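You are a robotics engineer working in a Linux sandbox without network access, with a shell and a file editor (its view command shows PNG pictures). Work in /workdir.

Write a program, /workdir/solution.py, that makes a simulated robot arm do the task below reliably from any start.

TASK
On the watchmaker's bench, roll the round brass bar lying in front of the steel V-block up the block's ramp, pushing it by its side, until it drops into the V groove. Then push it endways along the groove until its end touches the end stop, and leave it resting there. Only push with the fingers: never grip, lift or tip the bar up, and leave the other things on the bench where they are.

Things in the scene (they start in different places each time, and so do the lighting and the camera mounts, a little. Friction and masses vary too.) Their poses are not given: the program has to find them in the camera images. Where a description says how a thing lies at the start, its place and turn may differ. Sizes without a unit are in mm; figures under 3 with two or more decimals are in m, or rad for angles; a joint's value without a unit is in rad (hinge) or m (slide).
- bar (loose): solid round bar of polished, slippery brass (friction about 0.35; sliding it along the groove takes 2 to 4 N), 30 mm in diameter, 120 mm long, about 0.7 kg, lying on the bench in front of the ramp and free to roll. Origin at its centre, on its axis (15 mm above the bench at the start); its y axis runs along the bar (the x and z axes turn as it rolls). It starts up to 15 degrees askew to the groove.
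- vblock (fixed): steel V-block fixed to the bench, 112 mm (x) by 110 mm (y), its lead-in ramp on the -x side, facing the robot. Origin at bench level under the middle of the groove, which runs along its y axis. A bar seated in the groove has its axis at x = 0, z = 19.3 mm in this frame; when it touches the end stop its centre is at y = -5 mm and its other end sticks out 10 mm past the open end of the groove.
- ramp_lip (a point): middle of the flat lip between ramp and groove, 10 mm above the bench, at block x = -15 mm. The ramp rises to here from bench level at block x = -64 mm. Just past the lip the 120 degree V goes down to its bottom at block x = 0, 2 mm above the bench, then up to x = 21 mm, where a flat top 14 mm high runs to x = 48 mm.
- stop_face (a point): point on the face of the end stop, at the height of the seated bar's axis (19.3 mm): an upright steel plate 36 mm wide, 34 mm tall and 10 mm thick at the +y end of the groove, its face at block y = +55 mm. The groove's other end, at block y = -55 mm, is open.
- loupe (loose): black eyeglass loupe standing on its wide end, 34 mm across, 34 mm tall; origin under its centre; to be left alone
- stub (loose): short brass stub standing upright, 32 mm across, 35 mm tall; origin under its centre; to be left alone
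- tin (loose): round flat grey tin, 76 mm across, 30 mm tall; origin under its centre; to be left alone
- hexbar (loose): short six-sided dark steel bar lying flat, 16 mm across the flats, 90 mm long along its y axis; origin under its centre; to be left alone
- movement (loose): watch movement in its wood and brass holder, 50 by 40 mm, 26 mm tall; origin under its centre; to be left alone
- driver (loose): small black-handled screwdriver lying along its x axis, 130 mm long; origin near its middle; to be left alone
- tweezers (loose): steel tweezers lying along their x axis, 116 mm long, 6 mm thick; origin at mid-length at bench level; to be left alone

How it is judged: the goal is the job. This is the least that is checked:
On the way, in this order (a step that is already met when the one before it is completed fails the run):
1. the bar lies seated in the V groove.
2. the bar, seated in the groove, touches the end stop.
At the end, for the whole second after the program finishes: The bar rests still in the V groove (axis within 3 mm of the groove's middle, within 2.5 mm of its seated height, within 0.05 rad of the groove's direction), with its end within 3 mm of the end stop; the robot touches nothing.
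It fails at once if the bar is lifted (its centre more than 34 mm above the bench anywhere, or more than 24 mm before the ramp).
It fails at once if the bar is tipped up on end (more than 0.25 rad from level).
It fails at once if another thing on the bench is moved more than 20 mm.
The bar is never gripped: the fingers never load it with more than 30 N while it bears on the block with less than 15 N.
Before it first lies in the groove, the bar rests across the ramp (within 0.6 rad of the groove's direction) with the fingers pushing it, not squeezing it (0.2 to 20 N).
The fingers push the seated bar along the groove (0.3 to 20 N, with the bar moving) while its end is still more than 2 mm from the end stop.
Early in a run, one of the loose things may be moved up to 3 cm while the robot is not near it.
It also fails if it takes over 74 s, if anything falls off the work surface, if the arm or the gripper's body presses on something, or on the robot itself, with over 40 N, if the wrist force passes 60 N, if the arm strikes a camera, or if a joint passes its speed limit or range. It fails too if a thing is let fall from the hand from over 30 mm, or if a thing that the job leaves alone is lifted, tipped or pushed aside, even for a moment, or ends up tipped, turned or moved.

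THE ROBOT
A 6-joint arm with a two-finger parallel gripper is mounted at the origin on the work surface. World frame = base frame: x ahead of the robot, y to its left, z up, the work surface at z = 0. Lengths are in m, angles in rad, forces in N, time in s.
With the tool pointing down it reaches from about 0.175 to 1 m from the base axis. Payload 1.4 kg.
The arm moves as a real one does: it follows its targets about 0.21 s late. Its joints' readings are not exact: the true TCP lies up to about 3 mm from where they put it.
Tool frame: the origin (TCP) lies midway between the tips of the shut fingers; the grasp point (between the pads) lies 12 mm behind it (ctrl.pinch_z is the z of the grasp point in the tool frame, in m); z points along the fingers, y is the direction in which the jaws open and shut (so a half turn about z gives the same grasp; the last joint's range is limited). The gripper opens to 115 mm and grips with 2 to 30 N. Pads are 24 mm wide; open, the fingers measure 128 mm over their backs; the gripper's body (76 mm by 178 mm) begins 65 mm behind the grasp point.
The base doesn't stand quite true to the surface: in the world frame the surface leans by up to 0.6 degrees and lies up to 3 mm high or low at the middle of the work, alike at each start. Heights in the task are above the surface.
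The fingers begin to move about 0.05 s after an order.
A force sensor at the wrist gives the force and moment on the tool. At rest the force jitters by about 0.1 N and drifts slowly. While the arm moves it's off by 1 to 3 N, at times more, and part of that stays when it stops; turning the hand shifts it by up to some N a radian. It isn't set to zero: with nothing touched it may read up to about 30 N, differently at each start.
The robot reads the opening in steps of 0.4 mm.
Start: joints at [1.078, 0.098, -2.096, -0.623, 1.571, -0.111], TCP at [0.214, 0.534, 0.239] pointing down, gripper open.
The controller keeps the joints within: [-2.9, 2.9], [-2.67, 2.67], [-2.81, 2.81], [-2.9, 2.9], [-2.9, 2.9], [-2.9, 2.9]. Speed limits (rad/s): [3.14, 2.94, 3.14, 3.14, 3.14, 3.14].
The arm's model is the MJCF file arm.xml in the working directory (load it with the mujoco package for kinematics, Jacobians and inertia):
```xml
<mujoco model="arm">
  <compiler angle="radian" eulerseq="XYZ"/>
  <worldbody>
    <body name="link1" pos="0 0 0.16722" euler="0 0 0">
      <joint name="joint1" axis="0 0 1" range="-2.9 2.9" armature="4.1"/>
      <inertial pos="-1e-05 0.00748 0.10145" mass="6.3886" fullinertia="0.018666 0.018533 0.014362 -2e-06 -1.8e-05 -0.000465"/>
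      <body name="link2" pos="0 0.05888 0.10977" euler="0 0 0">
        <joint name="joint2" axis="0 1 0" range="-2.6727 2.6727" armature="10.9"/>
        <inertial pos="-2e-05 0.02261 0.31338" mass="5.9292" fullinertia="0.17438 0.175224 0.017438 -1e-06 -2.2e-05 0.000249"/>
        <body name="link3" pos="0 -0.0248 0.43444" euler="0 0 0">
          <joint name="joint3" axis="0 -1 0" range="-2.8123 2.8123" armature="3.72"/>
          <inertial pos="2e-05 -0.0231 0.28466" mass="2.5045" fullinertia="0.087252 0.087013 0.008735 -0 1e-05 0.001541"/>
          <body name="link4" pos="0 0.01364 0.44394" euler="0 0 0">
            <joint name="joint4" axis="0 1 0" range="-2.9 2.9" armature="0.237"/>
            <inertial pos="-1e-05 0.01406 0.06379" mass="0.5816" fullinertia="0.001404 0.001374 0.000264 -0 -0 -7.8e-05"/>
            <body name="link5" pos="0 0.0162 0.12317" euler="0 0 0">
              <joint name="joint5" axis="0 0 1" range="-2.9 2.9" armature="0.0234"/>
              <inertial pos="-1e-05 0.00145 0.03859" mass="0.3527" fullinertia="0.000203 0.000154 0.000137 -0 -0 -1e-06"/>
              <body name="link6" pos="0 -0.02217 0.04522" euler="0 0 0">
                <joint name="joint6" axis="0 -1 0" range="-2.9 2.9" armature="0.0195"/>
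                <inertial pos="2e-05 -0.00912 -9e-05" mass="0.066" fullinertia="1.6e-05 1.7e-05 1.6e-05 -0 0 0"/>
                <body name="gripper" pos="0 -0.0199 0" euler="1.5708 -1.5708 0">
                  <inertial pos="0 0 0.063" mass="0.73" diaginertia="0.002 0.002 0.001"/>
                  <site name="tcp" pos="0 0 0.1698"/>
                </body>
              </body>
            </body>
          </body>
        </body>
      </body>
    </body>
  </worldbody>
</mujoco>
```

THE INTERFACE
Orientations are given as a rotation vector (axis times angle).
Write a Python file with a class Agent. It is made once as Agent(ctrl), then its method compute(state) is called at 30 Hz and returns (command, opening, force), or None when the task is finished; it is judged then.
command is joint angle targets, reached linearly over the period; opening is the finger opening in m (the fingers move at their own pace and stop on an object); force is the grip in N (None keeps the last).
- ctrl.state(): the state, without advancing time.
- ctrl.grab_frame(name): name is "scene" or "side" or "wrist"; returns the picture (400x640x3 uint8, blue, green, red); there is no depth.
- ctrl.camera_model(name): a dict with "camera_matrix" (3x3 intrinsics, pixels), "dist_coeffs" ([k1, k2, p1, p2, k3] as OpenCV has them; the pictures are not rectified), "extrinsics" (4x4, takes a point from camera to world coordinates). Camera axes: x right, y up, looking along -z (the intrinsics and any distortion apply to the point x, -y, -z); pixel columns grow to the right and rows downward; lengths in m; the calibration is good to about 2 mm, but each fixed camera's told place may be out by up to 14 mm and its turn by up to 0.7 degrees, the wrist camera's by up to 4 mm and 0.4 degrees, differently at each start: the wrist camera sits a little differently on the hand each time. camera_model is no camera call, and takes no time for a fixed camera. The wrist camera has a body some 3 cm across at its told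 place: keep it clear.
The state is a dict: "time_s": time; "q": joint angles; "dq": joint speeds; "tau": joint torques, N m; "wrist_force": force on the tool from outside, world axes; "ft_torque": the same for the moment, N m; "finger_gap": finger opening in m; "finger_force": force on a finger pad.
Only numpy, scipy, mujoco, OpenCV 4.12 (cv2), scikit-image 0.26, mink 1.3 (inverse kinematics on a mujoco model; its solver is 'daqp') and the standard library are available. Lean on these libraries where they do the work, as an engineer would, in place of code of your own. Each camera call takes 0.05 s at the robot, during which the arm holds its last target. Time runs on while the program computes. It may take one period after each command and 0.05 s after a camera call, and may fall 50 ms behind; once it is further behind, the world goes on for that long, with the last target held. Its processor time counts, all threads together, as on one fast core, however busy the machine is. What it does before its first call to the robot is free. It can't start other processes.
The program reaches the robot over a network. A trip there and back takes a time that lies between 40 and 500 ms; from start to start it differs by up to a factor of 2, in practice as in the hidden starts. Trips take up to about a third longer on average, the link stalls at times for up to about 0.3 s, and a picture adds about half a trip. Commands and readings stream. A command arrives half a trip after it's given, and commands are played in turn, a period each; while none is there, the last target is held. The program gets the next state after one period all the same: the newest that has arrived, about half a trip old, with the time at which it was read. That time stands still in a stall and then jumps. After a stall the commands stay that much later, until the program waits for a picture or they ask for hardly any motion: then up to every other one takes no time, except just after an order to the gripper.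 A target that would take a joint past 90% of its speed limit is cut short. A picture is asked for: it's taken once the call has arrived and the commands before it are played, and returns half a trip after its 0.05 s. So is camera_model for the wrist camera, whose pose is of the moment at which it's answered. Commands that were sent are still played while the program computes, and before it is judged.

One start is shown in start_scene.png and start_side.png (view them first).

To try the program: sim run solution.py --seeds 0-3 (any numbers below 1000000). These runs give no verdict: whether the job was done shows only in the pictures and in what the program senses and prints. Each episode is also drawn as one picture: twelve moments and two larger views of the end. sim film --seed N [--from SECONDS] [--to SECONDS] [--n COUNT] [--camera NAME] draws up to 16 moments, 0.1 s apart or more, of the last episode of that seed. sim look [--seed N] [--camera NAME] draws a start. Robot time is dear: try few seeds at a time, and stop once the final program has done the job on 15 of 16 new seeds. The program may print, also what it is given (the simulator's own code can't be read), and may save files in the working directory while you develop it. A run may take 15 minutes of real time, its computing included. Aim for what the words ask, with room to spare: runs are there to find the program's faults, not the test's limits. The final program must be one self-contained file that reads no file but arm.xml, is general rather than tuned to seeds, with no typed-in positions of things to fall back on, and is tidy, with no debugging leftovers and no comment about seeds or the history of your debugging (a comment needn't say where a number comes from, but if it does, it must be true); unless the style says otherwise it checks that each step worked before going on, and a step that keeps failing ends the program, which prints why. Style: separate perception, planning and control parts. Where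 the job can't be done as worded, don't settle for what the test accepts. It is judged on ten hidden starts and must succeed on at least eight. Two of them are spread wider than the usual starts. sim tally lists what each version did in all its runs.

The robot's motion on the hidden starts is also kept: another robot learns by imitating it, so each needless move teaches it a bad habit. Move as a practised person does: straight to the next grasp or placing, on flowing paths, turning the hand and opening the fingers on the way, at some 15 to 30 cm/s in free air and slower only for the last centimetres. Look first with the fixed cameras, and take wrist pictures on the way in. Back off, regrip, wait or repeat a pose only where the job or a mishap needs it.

View /workdir/start_scene.png

View /workdir/start_side.png

```bash
cd /workdir; ls -la; sim --help; for c in run film look tally; do sim $c --help; done; nproc; python -V
```

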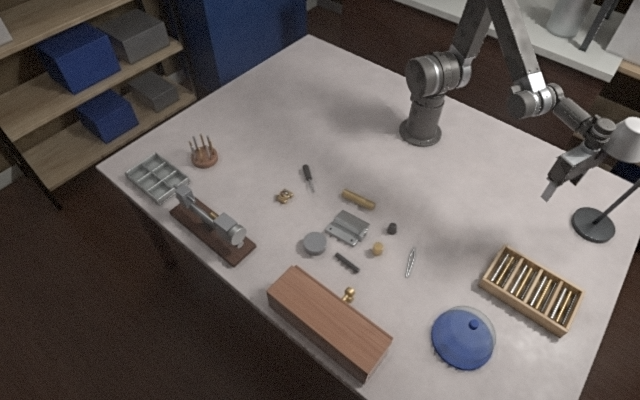

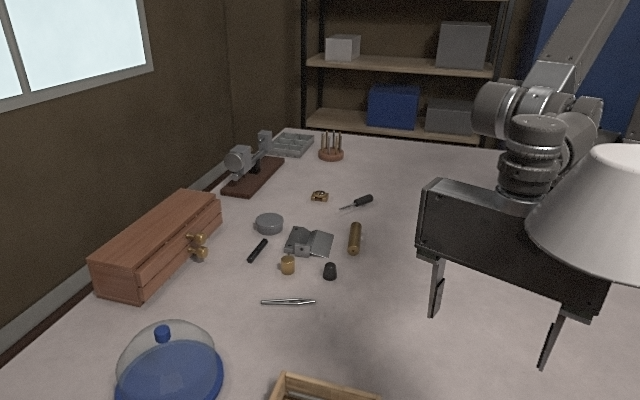

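```text
total 748
drwxr-xr-x  3 agent agent   4096 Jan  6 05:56 .
drwxr-xr-x 23 root  root    4096 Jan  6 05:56 ..
-rw-r--r--  1 agent agent   2087 Jan  1  1970 arm.xml
drwxr-xr-x  2 agent agent   4096 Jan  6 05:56 pics
-rw-r--r--  1 agent agent 386043 Jan  1  1970 start_scene.png
-rw-r--r--  1 agent agent 359710 Jan  1  1970 start_side.png
usage: sim [-h] {run,look,film,tally} ...

positional arguments:
  {run,look,film,tally}

options:
  -h, --help            show this help message and exit
usage: sim run [-h] [--seeds SEEDS] [--film] program

positional arguments:
  program

options:
  -h, --help     show this help message and exit
  --seeds SEEDS
  --film
usage: sim film [-h] [--seed SEED] [--from START] [--to STOP] [--n N]
                [--camera CAMERA]

options:
  -h, --help       show this help message and exit
  --seed SEED
  --from START
  --to STOP
  --n N
  --camera CAMERA
usage: sim look [-h] [--seed SEED] [--camera CAMERA]

options:
  -h, --help       show this help message and exit
  --seed SEED
  --camera CAMERA
usage: sim tally [-h] [program]

positional arguments:
  program

options:
  -h, --help  show this help message and exit
4
Python 3.13.15
```

```bash
cd /workdir; for s in 1 2 3 4 5 6; do sim look --seed $s; done; sim look --seed 1 --camera wrist; ls -la pics
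```

```text
picture: /workdir/pics/look_1.png
picture: /workdir/pics/look_2.png
picture: /workdir/pics/look_3.png
picture: /workdir/pics/look_4.png
picture: /workdir/pics/look_5.png
picture: /workdir/pics/look_6.png
picture: /workdir/pics/look_7.png
total 2620
drwxr-xr-x 2 agent agent   4096 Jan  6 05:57 .
drwxr-xr-x 3 agent agent   4096 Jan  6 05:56 ..
-rw-r--r-- 1 agent agent 381409 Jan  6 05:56 look_1.png
-rw-r--r-- 1 agent agent 391351 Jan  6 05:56 look_2.png
-rw-r--r-- 1 agent agent 393285 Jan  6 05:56 look_3.png
-rw-r--r-- 1 agent agent 393109 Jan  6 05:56 look_4.png
-rw-r--r-- 1 agent agent 381211 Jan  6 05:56 look_5.png
-rw-r--r-- 1 agent agent 397528 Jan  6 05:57 look_6.png
-rw-r--r-- 1 agent agent 317342 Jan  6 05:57 look_7.png
```

```bash
cd /workdir; python -c "
import cv2,numpy as np
im=[cv2.imread(f'pics/look_{i}.png') for i in range(1,7)]
print(im[0].shape)
cv2.imwrite('pics/m.png',np.vstack([np.hstack(im[i:i+2]) for i in (0,2,4)]))"
```

View /workdir/pics/m.png

View /workdir/pics/look_7.png

```text
(400, 640, 3)
```

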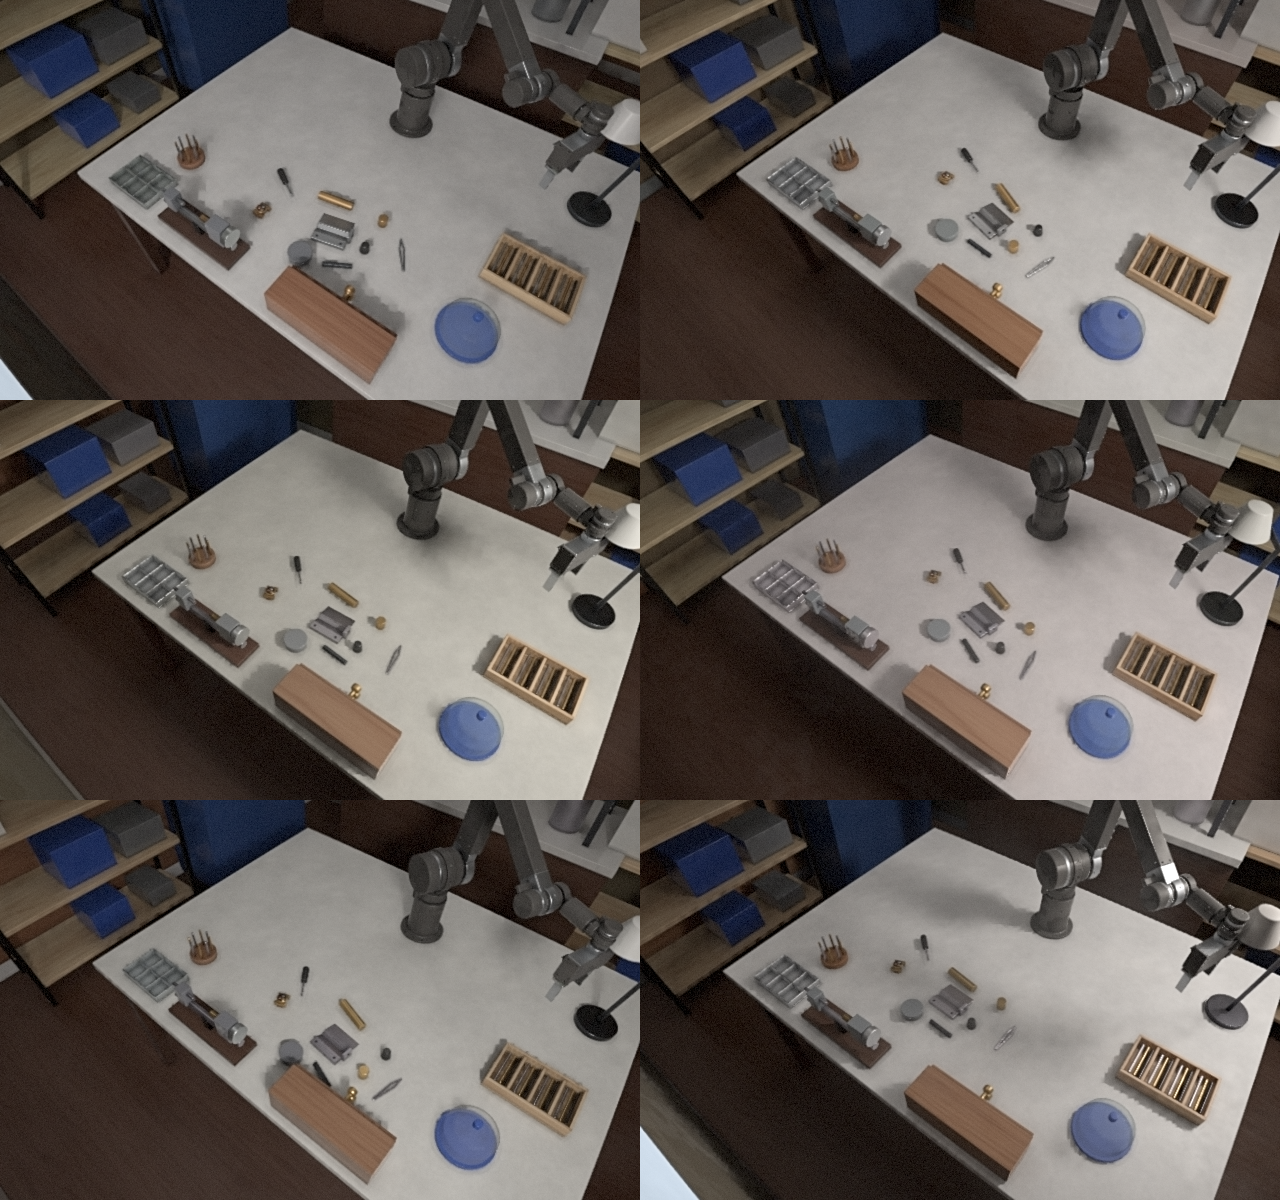

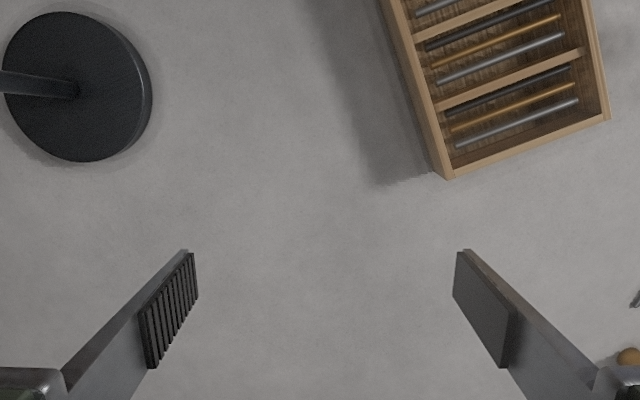

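```bash
cd /workdir; mkdir -p dev data; cat > dev/probe0.py <<'E'
import numpy as np, pickle, time, os
class Agent:
    def __init__(s,ctrl):
        s.c=ctrl; np.set_printoptions(precision=4,suppress=True)
        print([a for a in dir(ctrl) if not a.startswith('_')], ctrl.pinch_z, os.getcwd())
        d={'state':ctrl.state()}; print(d['state'])
        for n in ('scene','side','wrist'):
            d[n]=(ctrl.grab_frame(n),ctrl.camera_model(n)); print(n,d[n][1],ctrl.state()['time_s'])
        pickle.dump(d,open('data/p0.pkl','wb')); s.k=0
    def compute(s,st):
        s.k+=1; print(st['time_s'])
        if s.k>10: return None
        return st['q'],0.115,None
E
sim run dev/probe0.py --seeds 1; ls data pics
```

```text
seed 1: ran (2.48 s)
  peaks (forces smoothed over 0.04 s; joint_speed as a share of its limit): {'wrist_N': 0.03, 'joint_speed': 0.0}
  printed:
    ['Unreachable', 'camera_model', 'grab_frame', 'pinch_z', 'state'] -0.0115 /workdir
    {'time_s': 0.0, 'q': array([ 1.0776,  0.0986, -2.0957, -0.6224,  1.5708, -0.1114]), 'dq': array([ 0.0001,  0.0003, -0.001 ,  0.0012,  0.0005,  0.0006]), 'tau': array([  0.057 , -17.9407,  15.144 ,  -2.2933,   0.0188,   0.0216]), 'wrist_force': array([ 1.3596, -9.0972, -4.0708]), 'ft_torque': array([-0.0894,  0.0422, -0.108 ]), 'finger_force': 0.0, 'finger_gap': 0.11524799999999999}
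    scene {'camera_matrix': array([[404.3612,   0.    , 318.0521],
           [  0.    , 404.3612, 200.4474],
           [  0.    ,   0.    ,   1.    ]]), 'dist_coeffs': array([-0.0565,  0.    ,  0.    ,  0.    ,  0.    ]), 'extrinsics': array([[-0.5963, -0.6361,  0.4896,  1.2112],
           [ 0.8026, -0.4824,  0.3508,  0.4188],
           [ 0.0131,  0.6022,  0.7983,  1.0799],
           [ 0.    ,  0.    ,  0.    ,  1.    ]])} 0.1667
    side {'camera_matrix': array([[419.3894,   0.    , 316.3361],
           [  0.    , 419.3894, 197.3557],
           [  0.    ,   0.    ,   1.    ]]), 'dist_coeffs': array([0.0178, 0.    , 0.    , 0.    , 0.    ]), 'extrinsics': array([[-0.9736,  0.0941, -0.2082,  0.3268],
           [-0.2274, -0.4844,  0.8448,  0.9152],
           [-0.0214,  0.8698,  0.493 ,  0.6099],
           [ 0.    ,  0.    ,  0.    ,  1.    ]])} 0.3833
    wrist {'camera_matrix': array([[369.8257,   0.    , 320.9203],
           [  0.    , 369.8257, 200.4117],
           [  0.    ,   0.    ,   1.    ]]), 'dist_coeffs': array([-0.0401,  0.    ,  0.    ,  0.    ,  0.    ]), 'extrinsics': array([[ 0.9281,  0.357 ,  0.1057,  0.2381],
           [-0.3723,  0.8905,  0.2617,  0.606 ],
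           [-0.0008, -0.2822,  0.9593,  0.3877],
           [ 0.    ,  0.    ,  0.    ,  1.    ]])} 0.725
    0.725
    0.7583
    0.7917
    0.825
    0.8583
    0.8917
    0.925
    0.9583
    0.9917
    1.025
    1.0583
seed 1 drawn, picture: /workdir/pics/film_1_1.png
1 run
data:
p0.pkl

pics:
film_1_1.png
look_1.png
look_2.png
look_3.png
look_4.png
look_5.png
look_6.png
look_7.png
m.png
```

```bash
cd /workdir; cat > dev/a.py <<'E'
import numpy as np,pickle,mujoco,cv2
np.set_printoptions(precision=4,suppress=True)
d=pickle.load(open('data/p0.pkl','rb'))
m=mujoco.MjModel.from_xml_path('arm.xml');D=mujoco.MjData(m)
D.qpos[:]=d['state']['q'];mujoco.mj_kinematics(m,D)
T=np.eye(4);T[:3,:3]=D.site_xmat[0].reshape(3,3);T[:3,3]=D.site_xpos[0]
print(T);print(np.linalg.inv(T)@d['wrist'][1]['extrinsics'])
def back(n,uv,z):
    c=d[n][1];p=cv2.undistortPoints(np.array([[uv]],float),c['camera_matrix'],c['dist_coeffs'])[0,0]
    r=c['extrinsics'][:3,:3]@[p[0],-p[1],-1];o=c['extrinsics'][:3,3];return o+r*(z-o[2])/r[2]
for k,uv,z in [('bar',(336,199),.015),('blk',(333,232),.01),('lampbase',(589,208),.01),('tin',(300,250),.03),('box',(292,268),.08),('box',(397,337),.08),('tray',(503,233),.04)]: print(k,back('scene',uv,z))
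cv2.imwrite('pics/m.png',np.vstack([cv2.resize(d['scene'][0][150:300,230:450],None,fx=5,fy=5,interpolation=cv2.INTER_CUBIC),cv2.resize(d['side'][0][170:320,210:430],None,fx=5,fy=5,interpolation=cv2.INTER_CUBIC)]))
E
python dev/a.py
```

View /workdir/pics/m.png

View /workdir/pics/film_1_1.png

```text
[[ 0.3726  0.928  -0.0005  0.2142]
 [ 0.928  -0.3726 -0.001   0.5335]
 [-0.0011 -0.0001 -1.      0.238 ]
 [ 0.      0.      0.      1.    ]]
[[ 0.0003  0.9597  0.2812  0.0761]
 [ 1.     -0.0005  0.0005 -0.0048]
 [ 0.0006  0.2812 -0.9597 -0.1497]
 [ 0.      0.      0.      1.    ]]
bar [ 0.5173 -0.0053  0.015 ]
blk [0.6261 0.0599 0.01  ]
lampbase [0.0249 0.7009 0.01  ]
tin [0.7481 0.0249 0.03  ]
box [0.8282 0.0613 0.08  ]
box [0.8212 0.3906 0.08  ]
tray [0.3287 0.4934 0.04  ]
```

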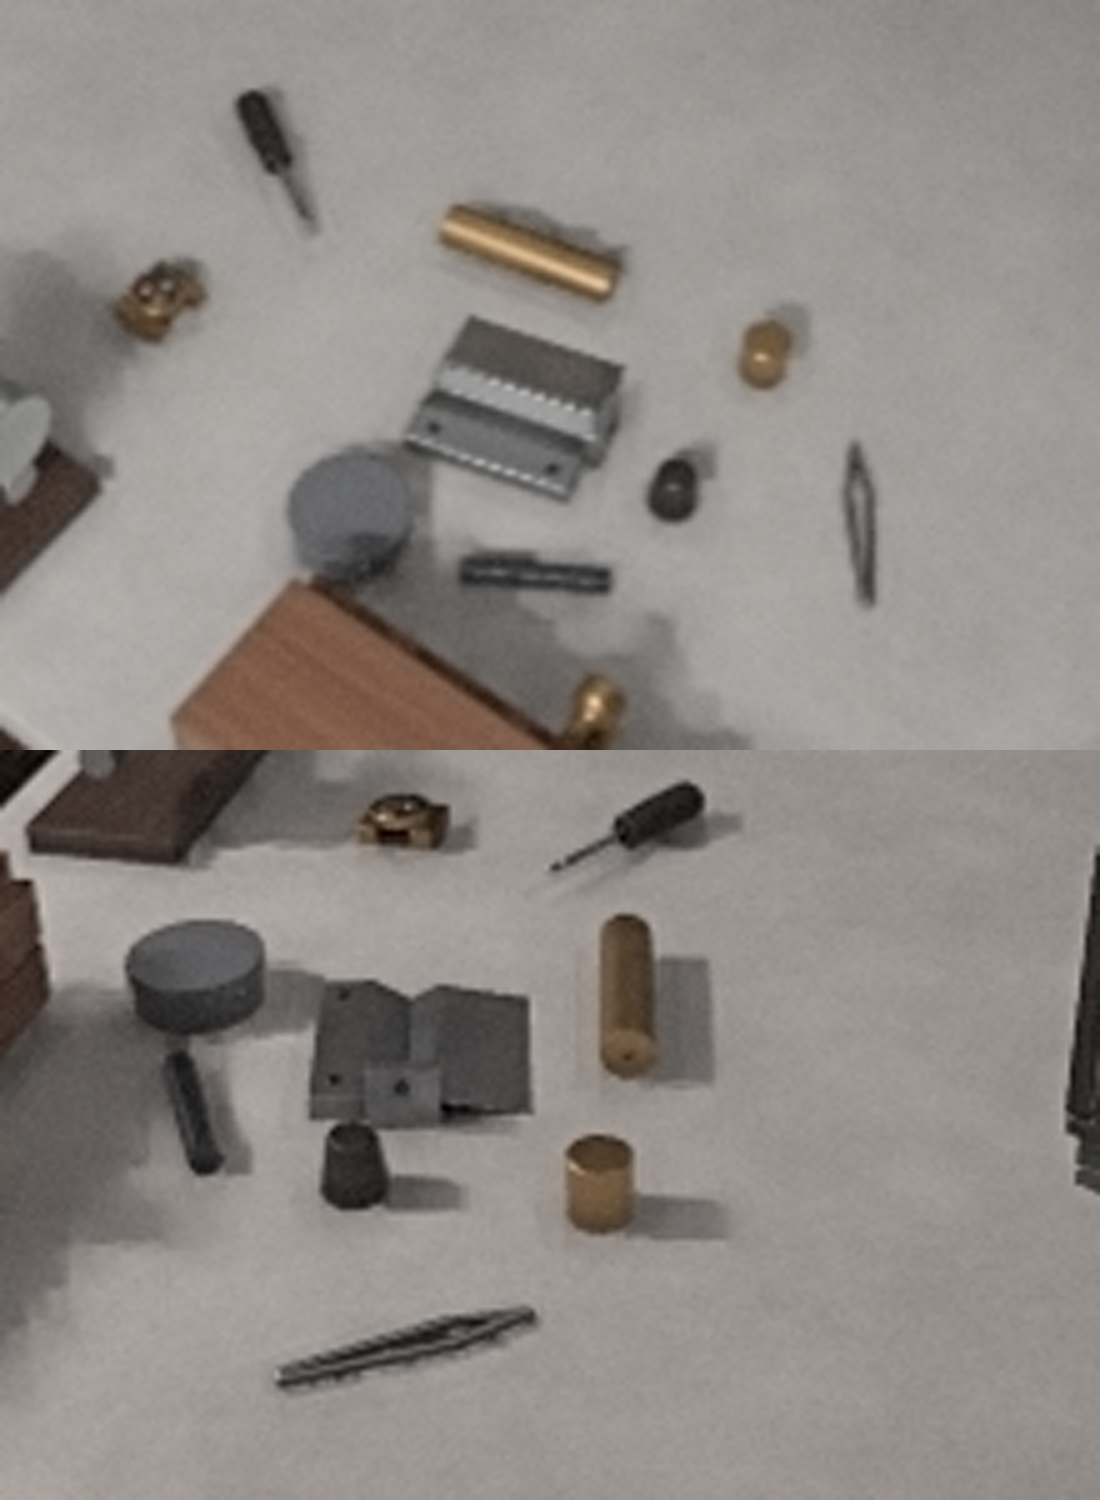

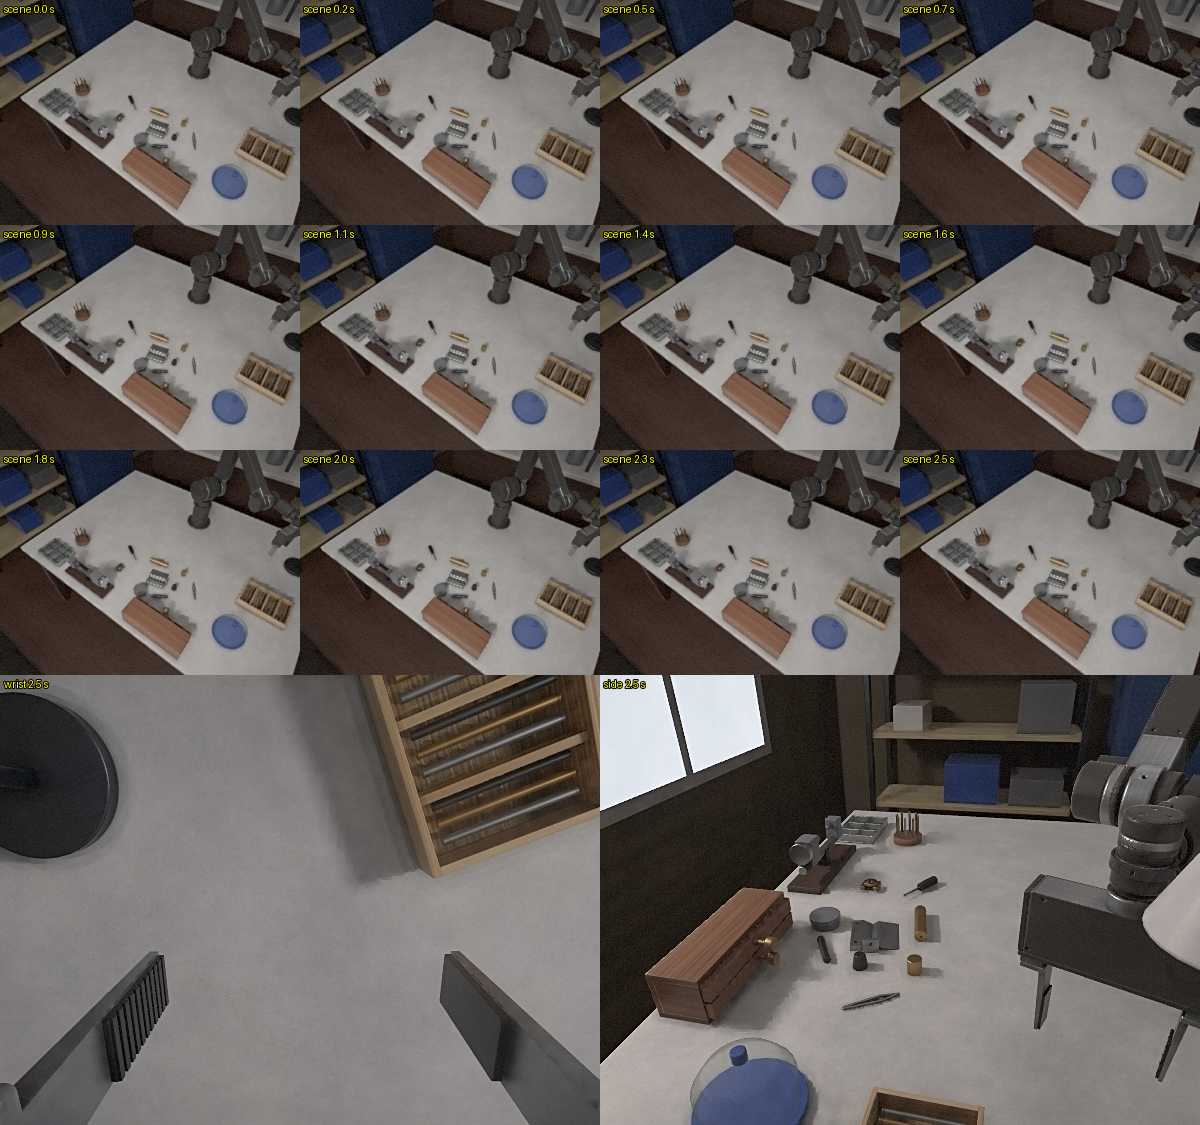

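```bash
cd /workdir; cat > dev/probe1.py <<'E'
import numpy as np, pickle, time, os, cv2, mujoco, mink, glob
from scipy.spatial.transform import Rotation as R, Slerp
def proj(c,P):
    T=np.linalg.inv(c['extrinsics']);p=P@T[:3,:3].T+T[:3,3];x=p[...,0]/-p[...,2];y=p[...,1]/p[...,2]
    k=1+c['dist_coeffs'][0]*(x*x+y*y);K=c['camera_matrix'];return np.stack([K[0,0]*x*k+K[0,2],K[1,1]*y*k+K[1,2]],-1)
def findbar(im,c):
    X,Y=np.meshgrid(np.arange(.25,.75,.002),np.arange(-.35,.35,.002));uv=proj(c,np.stack([X,Y,X*0+.015],-1)).astype('f')
    t=cv2.remap(cv2.GaussianBlur(im,(0,0),.8),uv[...,0],uv[...,1],1);h=cv2.cvtColor(t,cv2.COLOR_BGR2HSV)
    m=cv2.inRange(h,(12,75,35),(28,255,255));m=cv2.morphologyEx(m,cv2.MORPH_CLOSE,np.ones((5,5)))
    n,l=cv2.connectedComponents(m);best=None
    for i in range(1,n):
        P=np.c_[X[l==i],Y[l==i]]
        if len(P)<200: continue
        w,v=np.linalg.eigh(np.cov(P.T));s=np.sqrt(12*w);e=abs(s[0]-.032)*2+abs(s[1]-.125)
        if best is None or e<best[0]: best=(e,P.mean(0),v[:,0]*np.sign(v[0,0]))
    return best
def rot(yaw,tilt): return R.from_euler('ZYX',[yaw,-tilt,np.pi])
class Agent:
    def __init__(s,ctrl):
        s.c=ctrl; s.m=mujoco.MjModel.from_xml_path('arm.xml'); s.cf=mink.Configuration(s.m); s.task=mink.FrameTask('tcp','site',1,1); s.g=s.run(); s.log=[]
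    def fk(s,q):
        s.cf.update(q); return s.cf.get_transform_frame_to_world('tcp','site').as_matrix()
    def ik(s,p,r):
        s.cf.update(s.q); s.task.set_target(mink.SE3.from_rotation_and_translation(mink.SO3.from_matrix(r.as_matrix()),p))
        for _ in range(3): s.cf.integrate_inplace(mink.solve_ik(s.cf,[s.task],1,'daqp',1e-9),1)
        s.q=s.cf.q.copy(); return s.q
    def move(s,p,r,T,gap):
        A=s.fk(s.q); sl=Slerp([0,1],R.concatenate([R.from_matrix(A[:3,:3]),r]));n=int(T*30)
        for i in range(1,n+1):
            u=i/n;u=u**3*(10-15*u+6*u*u); yield s.ik(A[:3,3]+(p-A[:3,3])*u,sl(min(u,1))),gap,None
    def snap(s,n): 
        im=s.c.grab_frame(n); st=s.c.state(); return im,s.c.camera_model(n),st,s.c.state()
    def run(s):
        d={n:s.snap(n) for n in('scene','side','wrist')}; s.q=s.st['q'].copy()
        e,c,n=findbar(*d['scene'][:2]);print(e,c,n); yaw=np.arctan2(n[1],n[0])
        yield from s.move(np.r_[c-.015*n,.15],rot(yaw,.26),3,.07)
        for _ in range(5): yield s.q,.07,None
        d['look']=s.snap('wrist'); d['look2']=s.snap('wrist')
        yield from s.move(np.r_[c+.085*n,.06],rot(yaw,0),1.2,.07)
        for _ in range(10): yield s.q,.07,None
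        d['near']=s.snap('wrist'); d['side2']=s.snap('side')
        for _ in range(30): yield s.q,0,None
        d['shut']=s.snap('wrist'); d['side3']=s.snap('side')
        d['log']=s.log
        pickle.dump(d,open('data/p1_%.4f.pkl'%d['scene'][1]['extrinsics'][0,3],'wb'));print('%.4f'%d['scene'][1]['extrinsics'][0,3])
    def compute(s,st):
        s.st=st; c=next(s.g,None)
        if c: s.log.append((st,c[0].copy()))
        return c
E
sim run dev/probe1.py --seeds 1-3
```

```text
seed 1: ran (9.59 s)
  peaks (forces smoothed over 0.04 s; joint_speed as a share of its limit): {'wrist_N': 0.47, 'joint_speed': 0.28}
  printed:
    0.0187526938654822 [ 0.52215005 -0.00483453] [0.97961464 0.20088593]
    1.2112
seed 2: ran (9.88 s)
  peaks (forces smoothed over 0.04 s; joint_speed as a share of its limit): {'wrist_N': 0.49, 'joint_speed': 0.22}
  printed:
    0.00954176586150026 [0.45386536 0.06145277] [ 0.89343317 -0.44919615]
    1.2216
seed 3: ran (10.07 s)
  peaks (forces smoothed over 0.04 s; joint_speed as a share of its limit): {'wrist_N': 0.5, 'joint_speed': 0.29}
  printed:
    0.008855071739244838 [ 0.49654995 -0.02517078] [ 0.99117702 -0.13254477]
    1.2234
seed 1 drawn, picture: /workdir/pics/film_4_1.png
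seed 2 drawn, picture: /workdir/pics/film_4_2.png
seed 3 drawn, picture: /workdir/pics/film_4_3.png
3 run
```

```bash
cd /workdir; cat > dev/a.py <<'E'
import numpy as np,pickle,mujoco,cv2,glob
np.set_printoptions(precision=4,suppress=True,linewidth=150)
m=mujoco.MjModel.from_xml_path('arm.xml');D=mujoco.MjData(m)
def fk(q):
    D.qpos[:]=q;mujoco.mj_kinematics(m,D)
    T=np.eye(4);T[:3,:3]=D.site_xmat[0].reshape(3,3);T[:3,3]=D.site_xpos[0];return T
rows=[]
for f in sorted(glob.glob('data/p1_*')):
    d=pickle.load(open(f,'rb'))
    for k in('wrist','look','look2','near','shut'):
        H=np.linalg.inv(fk(d[k][3]['q']))@d[k][1]['extrinsics'];print(k,H[:3,3],H[:3,2],d[k][2]['time_s'],d[k][3]['time_s'],fk(d[k][2]['q'])[:3,3],d[k][2]['finger_gap'],d[k][2]['wrist_force'])
    rows.append(np.hstack([d[k][0] for k in('look','near','shut')]))
cv2.imwrite('pics/m.png',np.vstack(rows))
for st,q in d['log'][::5]: print(round(st['time_s'],2),fk(q)[:3,3],fk(st['q'])[:3,3],st['wrist_force'],st['finger_gap'])
cv2.imwrite('pics/m2.png',np.vstack([np.hstack([cv2.resize(d[k][0][130:290,220:420],None,fx=4,fy=4,interpolation=cv2.INTER_CUBIC) for k in('side2','side3')]),np.hstack([cv2.resize(d[k][0][240:400,a:a+200],None,fx=4,fy=4,interpolation=cv2.INTER_CUBIC) for k,a in(('wrist',40),('shut',230))])]))
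E
python dev/a.py
```

View /workdir/pics/m.png

View /workdir/pics/m2.png

```text
wrist [ 0.0761 -0.0048 -0.1497] [ 0.2812  0.0005 -0.9597] 0.6083 0.725 [0.2142 0.5335 0.2381] 0.11524799999999999 [ 1.3413 -9.0312 -4.3925]
look [ 0.0761 -0.0048 -0.1497] [ 0.2812  0.0005 -0.9597] 4.1167 4.2333 [ 0.5072 -0.0072  0.1503] 0.070168 [-1.7168 -9.1037 -4.5574]
look2 [ 0.0761 -0.0048 -0.1497] [ 0.2812  0.0005 -0.9597] 4.4583 4.5667 [ 0.5074 -0.0077  0.1501] 0.070168 [-2.1386 -9.3796 -4.6045]
near [ 0.0761 -0.0048 -0.1497] [ 0.2812  0.0005 -0.9597] 6.3333 6.45 [0.6052 0.0121 0.0607] 0.070168 [-1.9146 -8.8951 -4.2903]
shut [ 0.0761 -0.0048 -0.1497] [ 0.2812  0.0005 -0.9597] 7.9 8.0083 [0.6054 0.0122 0.06  ] 0.000392 [-1.2358 -9.1945 -3.9996]
wrist [ 0.0761 -0.0048 -0.1497] [ 0.2812  0.0005 -0.9597] 0.675 0.8 [0.2142 0.5335 0.2381] 0.11524799999999999 [ -0.3957  -3.2868 -13.6644]
look [ 0.0761 -0.0049 -0.1497] [ 0.2812  0.0005 -0.9597] 4.2167 4.3583 [0.4403 0.0687 0.1503] 0.070168 [ -1.7966  -3.7067 -13.4584]
look2 [ 0.0761 -0.0048 -0.1497] [ 0.2812  0.0005 -0.9597] 4.6 4.7333 [0.4404 0.0683 0.15  ] 0.070168 [ -1.548   -3.6705 -13.0886]
near [ 0.0761 -0.0048 -0.1497] [ 0.2812  0.0005 -0.9597] 6.5083 6.6417 [0.5296 0.0236 0.0607] 0.070168 [ -2.1127  -4.2018 -13.5398]
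shut [ 0.0761 -0.0048 -0.1497] [ 0.2812  0.0005 -0.9597] 8.15 8.275 [0.5298 0.0233 0.06  ] 0.000392 [ -1.6755  -3.8467 -13.5564]
wrist [ 0.0761 -0.0048 -0.1497] [ 0.2812  0.0005 -0.9597] 0.7083 0.85 [0.2142 0.5335 0.2381] 0.11524799999999999 [ 4.5314 -0.0369  0.485 ]
look [ 0.0761 -0.0049 -0.1497] [ 0.2812  0.0005 -0.9597] 4.275 4.425 [ 0.4815 -0.0226  0.1503] 0.070168 [ 4.7686 -1.0877  0.592 ]
look2 [ 0.0761 -0.0048 -0.1497] [ 0.2812  0.0005 -0.9597] 4.6833 4.825 [ 0.4817 -0.0231  0.15  ] 0.070168 [ 4.2402 -0.9209  0.6884]
near [ 0.0761 -0.0048 -0.1497] [ 0.2812  0.0005 -0.9597] 6.6167 6.7583 [ 0.5806 -0.0364  0.0607] 0.070168 [ 4.6661 -0.7745  0.7921]
shut [ 0.0761 -0.0048 -0.1497] [ 0.2812  0.0005 -0.9597] 8.3083 8.45 [ 0.5808 -0.0364  0.06  ] 0.000392 [ 4.1014 -1.1431  0.4481]
0.0 [0.2142 0.5335 0.238 ] [0.2142 0.5335 0.238 ] [4.4825 0.0656 0.582 ] 0.11524799999999999
1.02 [0.2149 0.532  0.2378] [0.2142 0.5335 0.2381] [4.3771 0.0823 0.5397] 0.11524799999999999
1.18 [0.2182 0.5251 0.2367] [0.2142 0.5335 0.2381] [ 4.5294 -0.1331  0.5187] 0.099176
1.35 [0.2255 0.51   0.2343] [0.2147 0.5328 0.2378] [ 4.2236 -0.0443  0.8184] 0.074088
1.52 [0.2374 0.4852 0.2304] [0.2176 0.5265 0.2366] [ 3.7937 -0.4963 -0.3117] 0.070168
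1.68 [0.254  0.4507 0.225 ] [0.2242 0.5131 0.2347] [5.4875 0.4042 0.8602] 0.070168
1.85 [0.2748 0.4074 0.2181] [0.2352 0.4906 0.2313] [ 4.1236 -1.2623  0.6105] 0.070168
2.02 [0.2991 0.3568 0.2101] [0.2507 0.4588 0.2264] [3.8597 1.4945 1.2578] 0.070168
2.17 [0.3258 0.3013 0.2013] [0.2695 0.4203 0.2205] [ 3.8307  0.9775 -0.938 ] 0.070168
2.35 [0.3535 0.2436 0.1922] [0.2941 0.3699 0.2126] [5.2471 1.2325 0.2935] 0.070168
2.52 [0.381  0.1864 0.1831] [0.3202 0.3162 0.2042] [ 3.1121 -0.5637  0.8847] 0.070168
2.68 [0.4068 0.1326 0.1746] [0.3476 0.2597 0.1953] [ 5.2889 -0.4332 -1.307 ] 0.070168
2.85 [0.4299 0.0846 0.1671] [0.375  0.2029 0.1871] [ 5.8912 -1.0919  0.3834] 0.070168
3.02 [0.4491 0.0447 0.1607] [0.4009 0.1486 0.1787] [ 4.3351 -1.4987 -0.0287] 0.070168
3.18 [0.4638 0.014  0.1559] [0.4236 0.0992 0.1702] [ 3.773  -0.7123 -0.3721] 0.070168
3.35 [ 0.4738 -0.0068  0.1526] [0.4428 0.057  0.1631] [ 4.4385 -1.9859 -0.4929] 0.070168
3.52 [ 0.4794 -0.0184  0.1508] [0.4585 0.0237 0.1578] [ 4.0568 -0.5686  0.7858] 0.070168
3.68 [ 0.4815 -0.0227  0.1501] [ 0.4696 -0.0001  0.154 ] [ 5.2028 -1.1746  0.9988] 0.070168
3.85 [ 0.4817 -0.0232  0.15  ] [ 0.477  -0.014   0.1517] [ 4.0828 -1.5461  0.2242] 0.070168
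4.02 [ 0.4817 -0.0232  0.15  ] [ 0.4803 -0.0204  0.1506] [ 5.1409 -1.367   0.3152] 0.070168
4.99 [ 0.4852 -0.0237  0.1468] [ 0.4817 -0.0232  0.15  ] [ 3.7713 -0.9058  0.6468] 0.070168
5.16 [ 0.4986 -0.0254  0.1347] [ 0.4818 -0.0232  0.15  ] [ 4.0545 -1.1752  0.4468] 0.070168
5.33 [ 0.521  -0.0284  0.1143] [ 0.4849 -0.0238  0.1475] [ 4.4912 -1.5699  0.7772] 0.070168
5.48 [ 0.5464 -0.0318  0.0912] [ 0.4954 -0.0256  0.1382] [ 3.8137 -1.1073  0.8063] 0.070168
5.66 [ 0.5674 -0.0346  0.0721] [ 0.5161 -0.0284  0.1193] [ 3.9756 -1.1941  1.2542] 0.070168
5.83 [ 0.5787 -0.0362  0.0619] [ 0.5403 -0.0317  0.0972] [ 5.0897 -1.1907 -0.1727] 0.070168
5.98 [ 0.5808 -0.0364  0.06  ] [ 0.561  -0.0345  0.078 ] [ 4.2239 -0.6633  0.4529] 0.070168
6.16 [ 0.5808 -0.0364  0.06  ] [ 0.5754 -0.0364  0.0643] [ 4.8652 -2.1006  0.1321] 0.070168
6.33 [ 0.5808 -0.0364  0.06  ] [ 0.5791 -0.0365  0.0607] [ 4.5356 -1.0107  0.2347] 0.070168
7.16 [ 0.5808 -0.0364  0.06  ] [ 0.5808 -0.0364  0.06  ] [ 4.2831 -1.1534  0.6351] 0.070168
7.32 [ 0.5808 -0.0364  0.06  ] [ 0.5808 -0.0364  0.06  ] [ 4.195  -0.9858  0.3352] 0.059976
7.49 [ 0.5808 -0.0364  0.06  ] [ 0.5808 -0.0364  0.06  ] [ 4.1918 -1.2541  0.4752] 0.03332
7.66 [ 0.5808 -0.0364  0.06  ] [ 0.5808 -0.0364  0.06  ] [ 4.3067 -1.1343  0.4432] 0.006664
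7.83 [ 0.5808 -0.0364  0.06  ] [ 0.5808 -0.0364  0.06  ] [ 4.201  -1.0852  0.5503] 0.000392
7.99 [ 0.5808 -0.0364  0.06  ] [ 0.5808 -0.0364  0.06  ] [ 4.4052 -1.1015  0.4463] 0.000392
```

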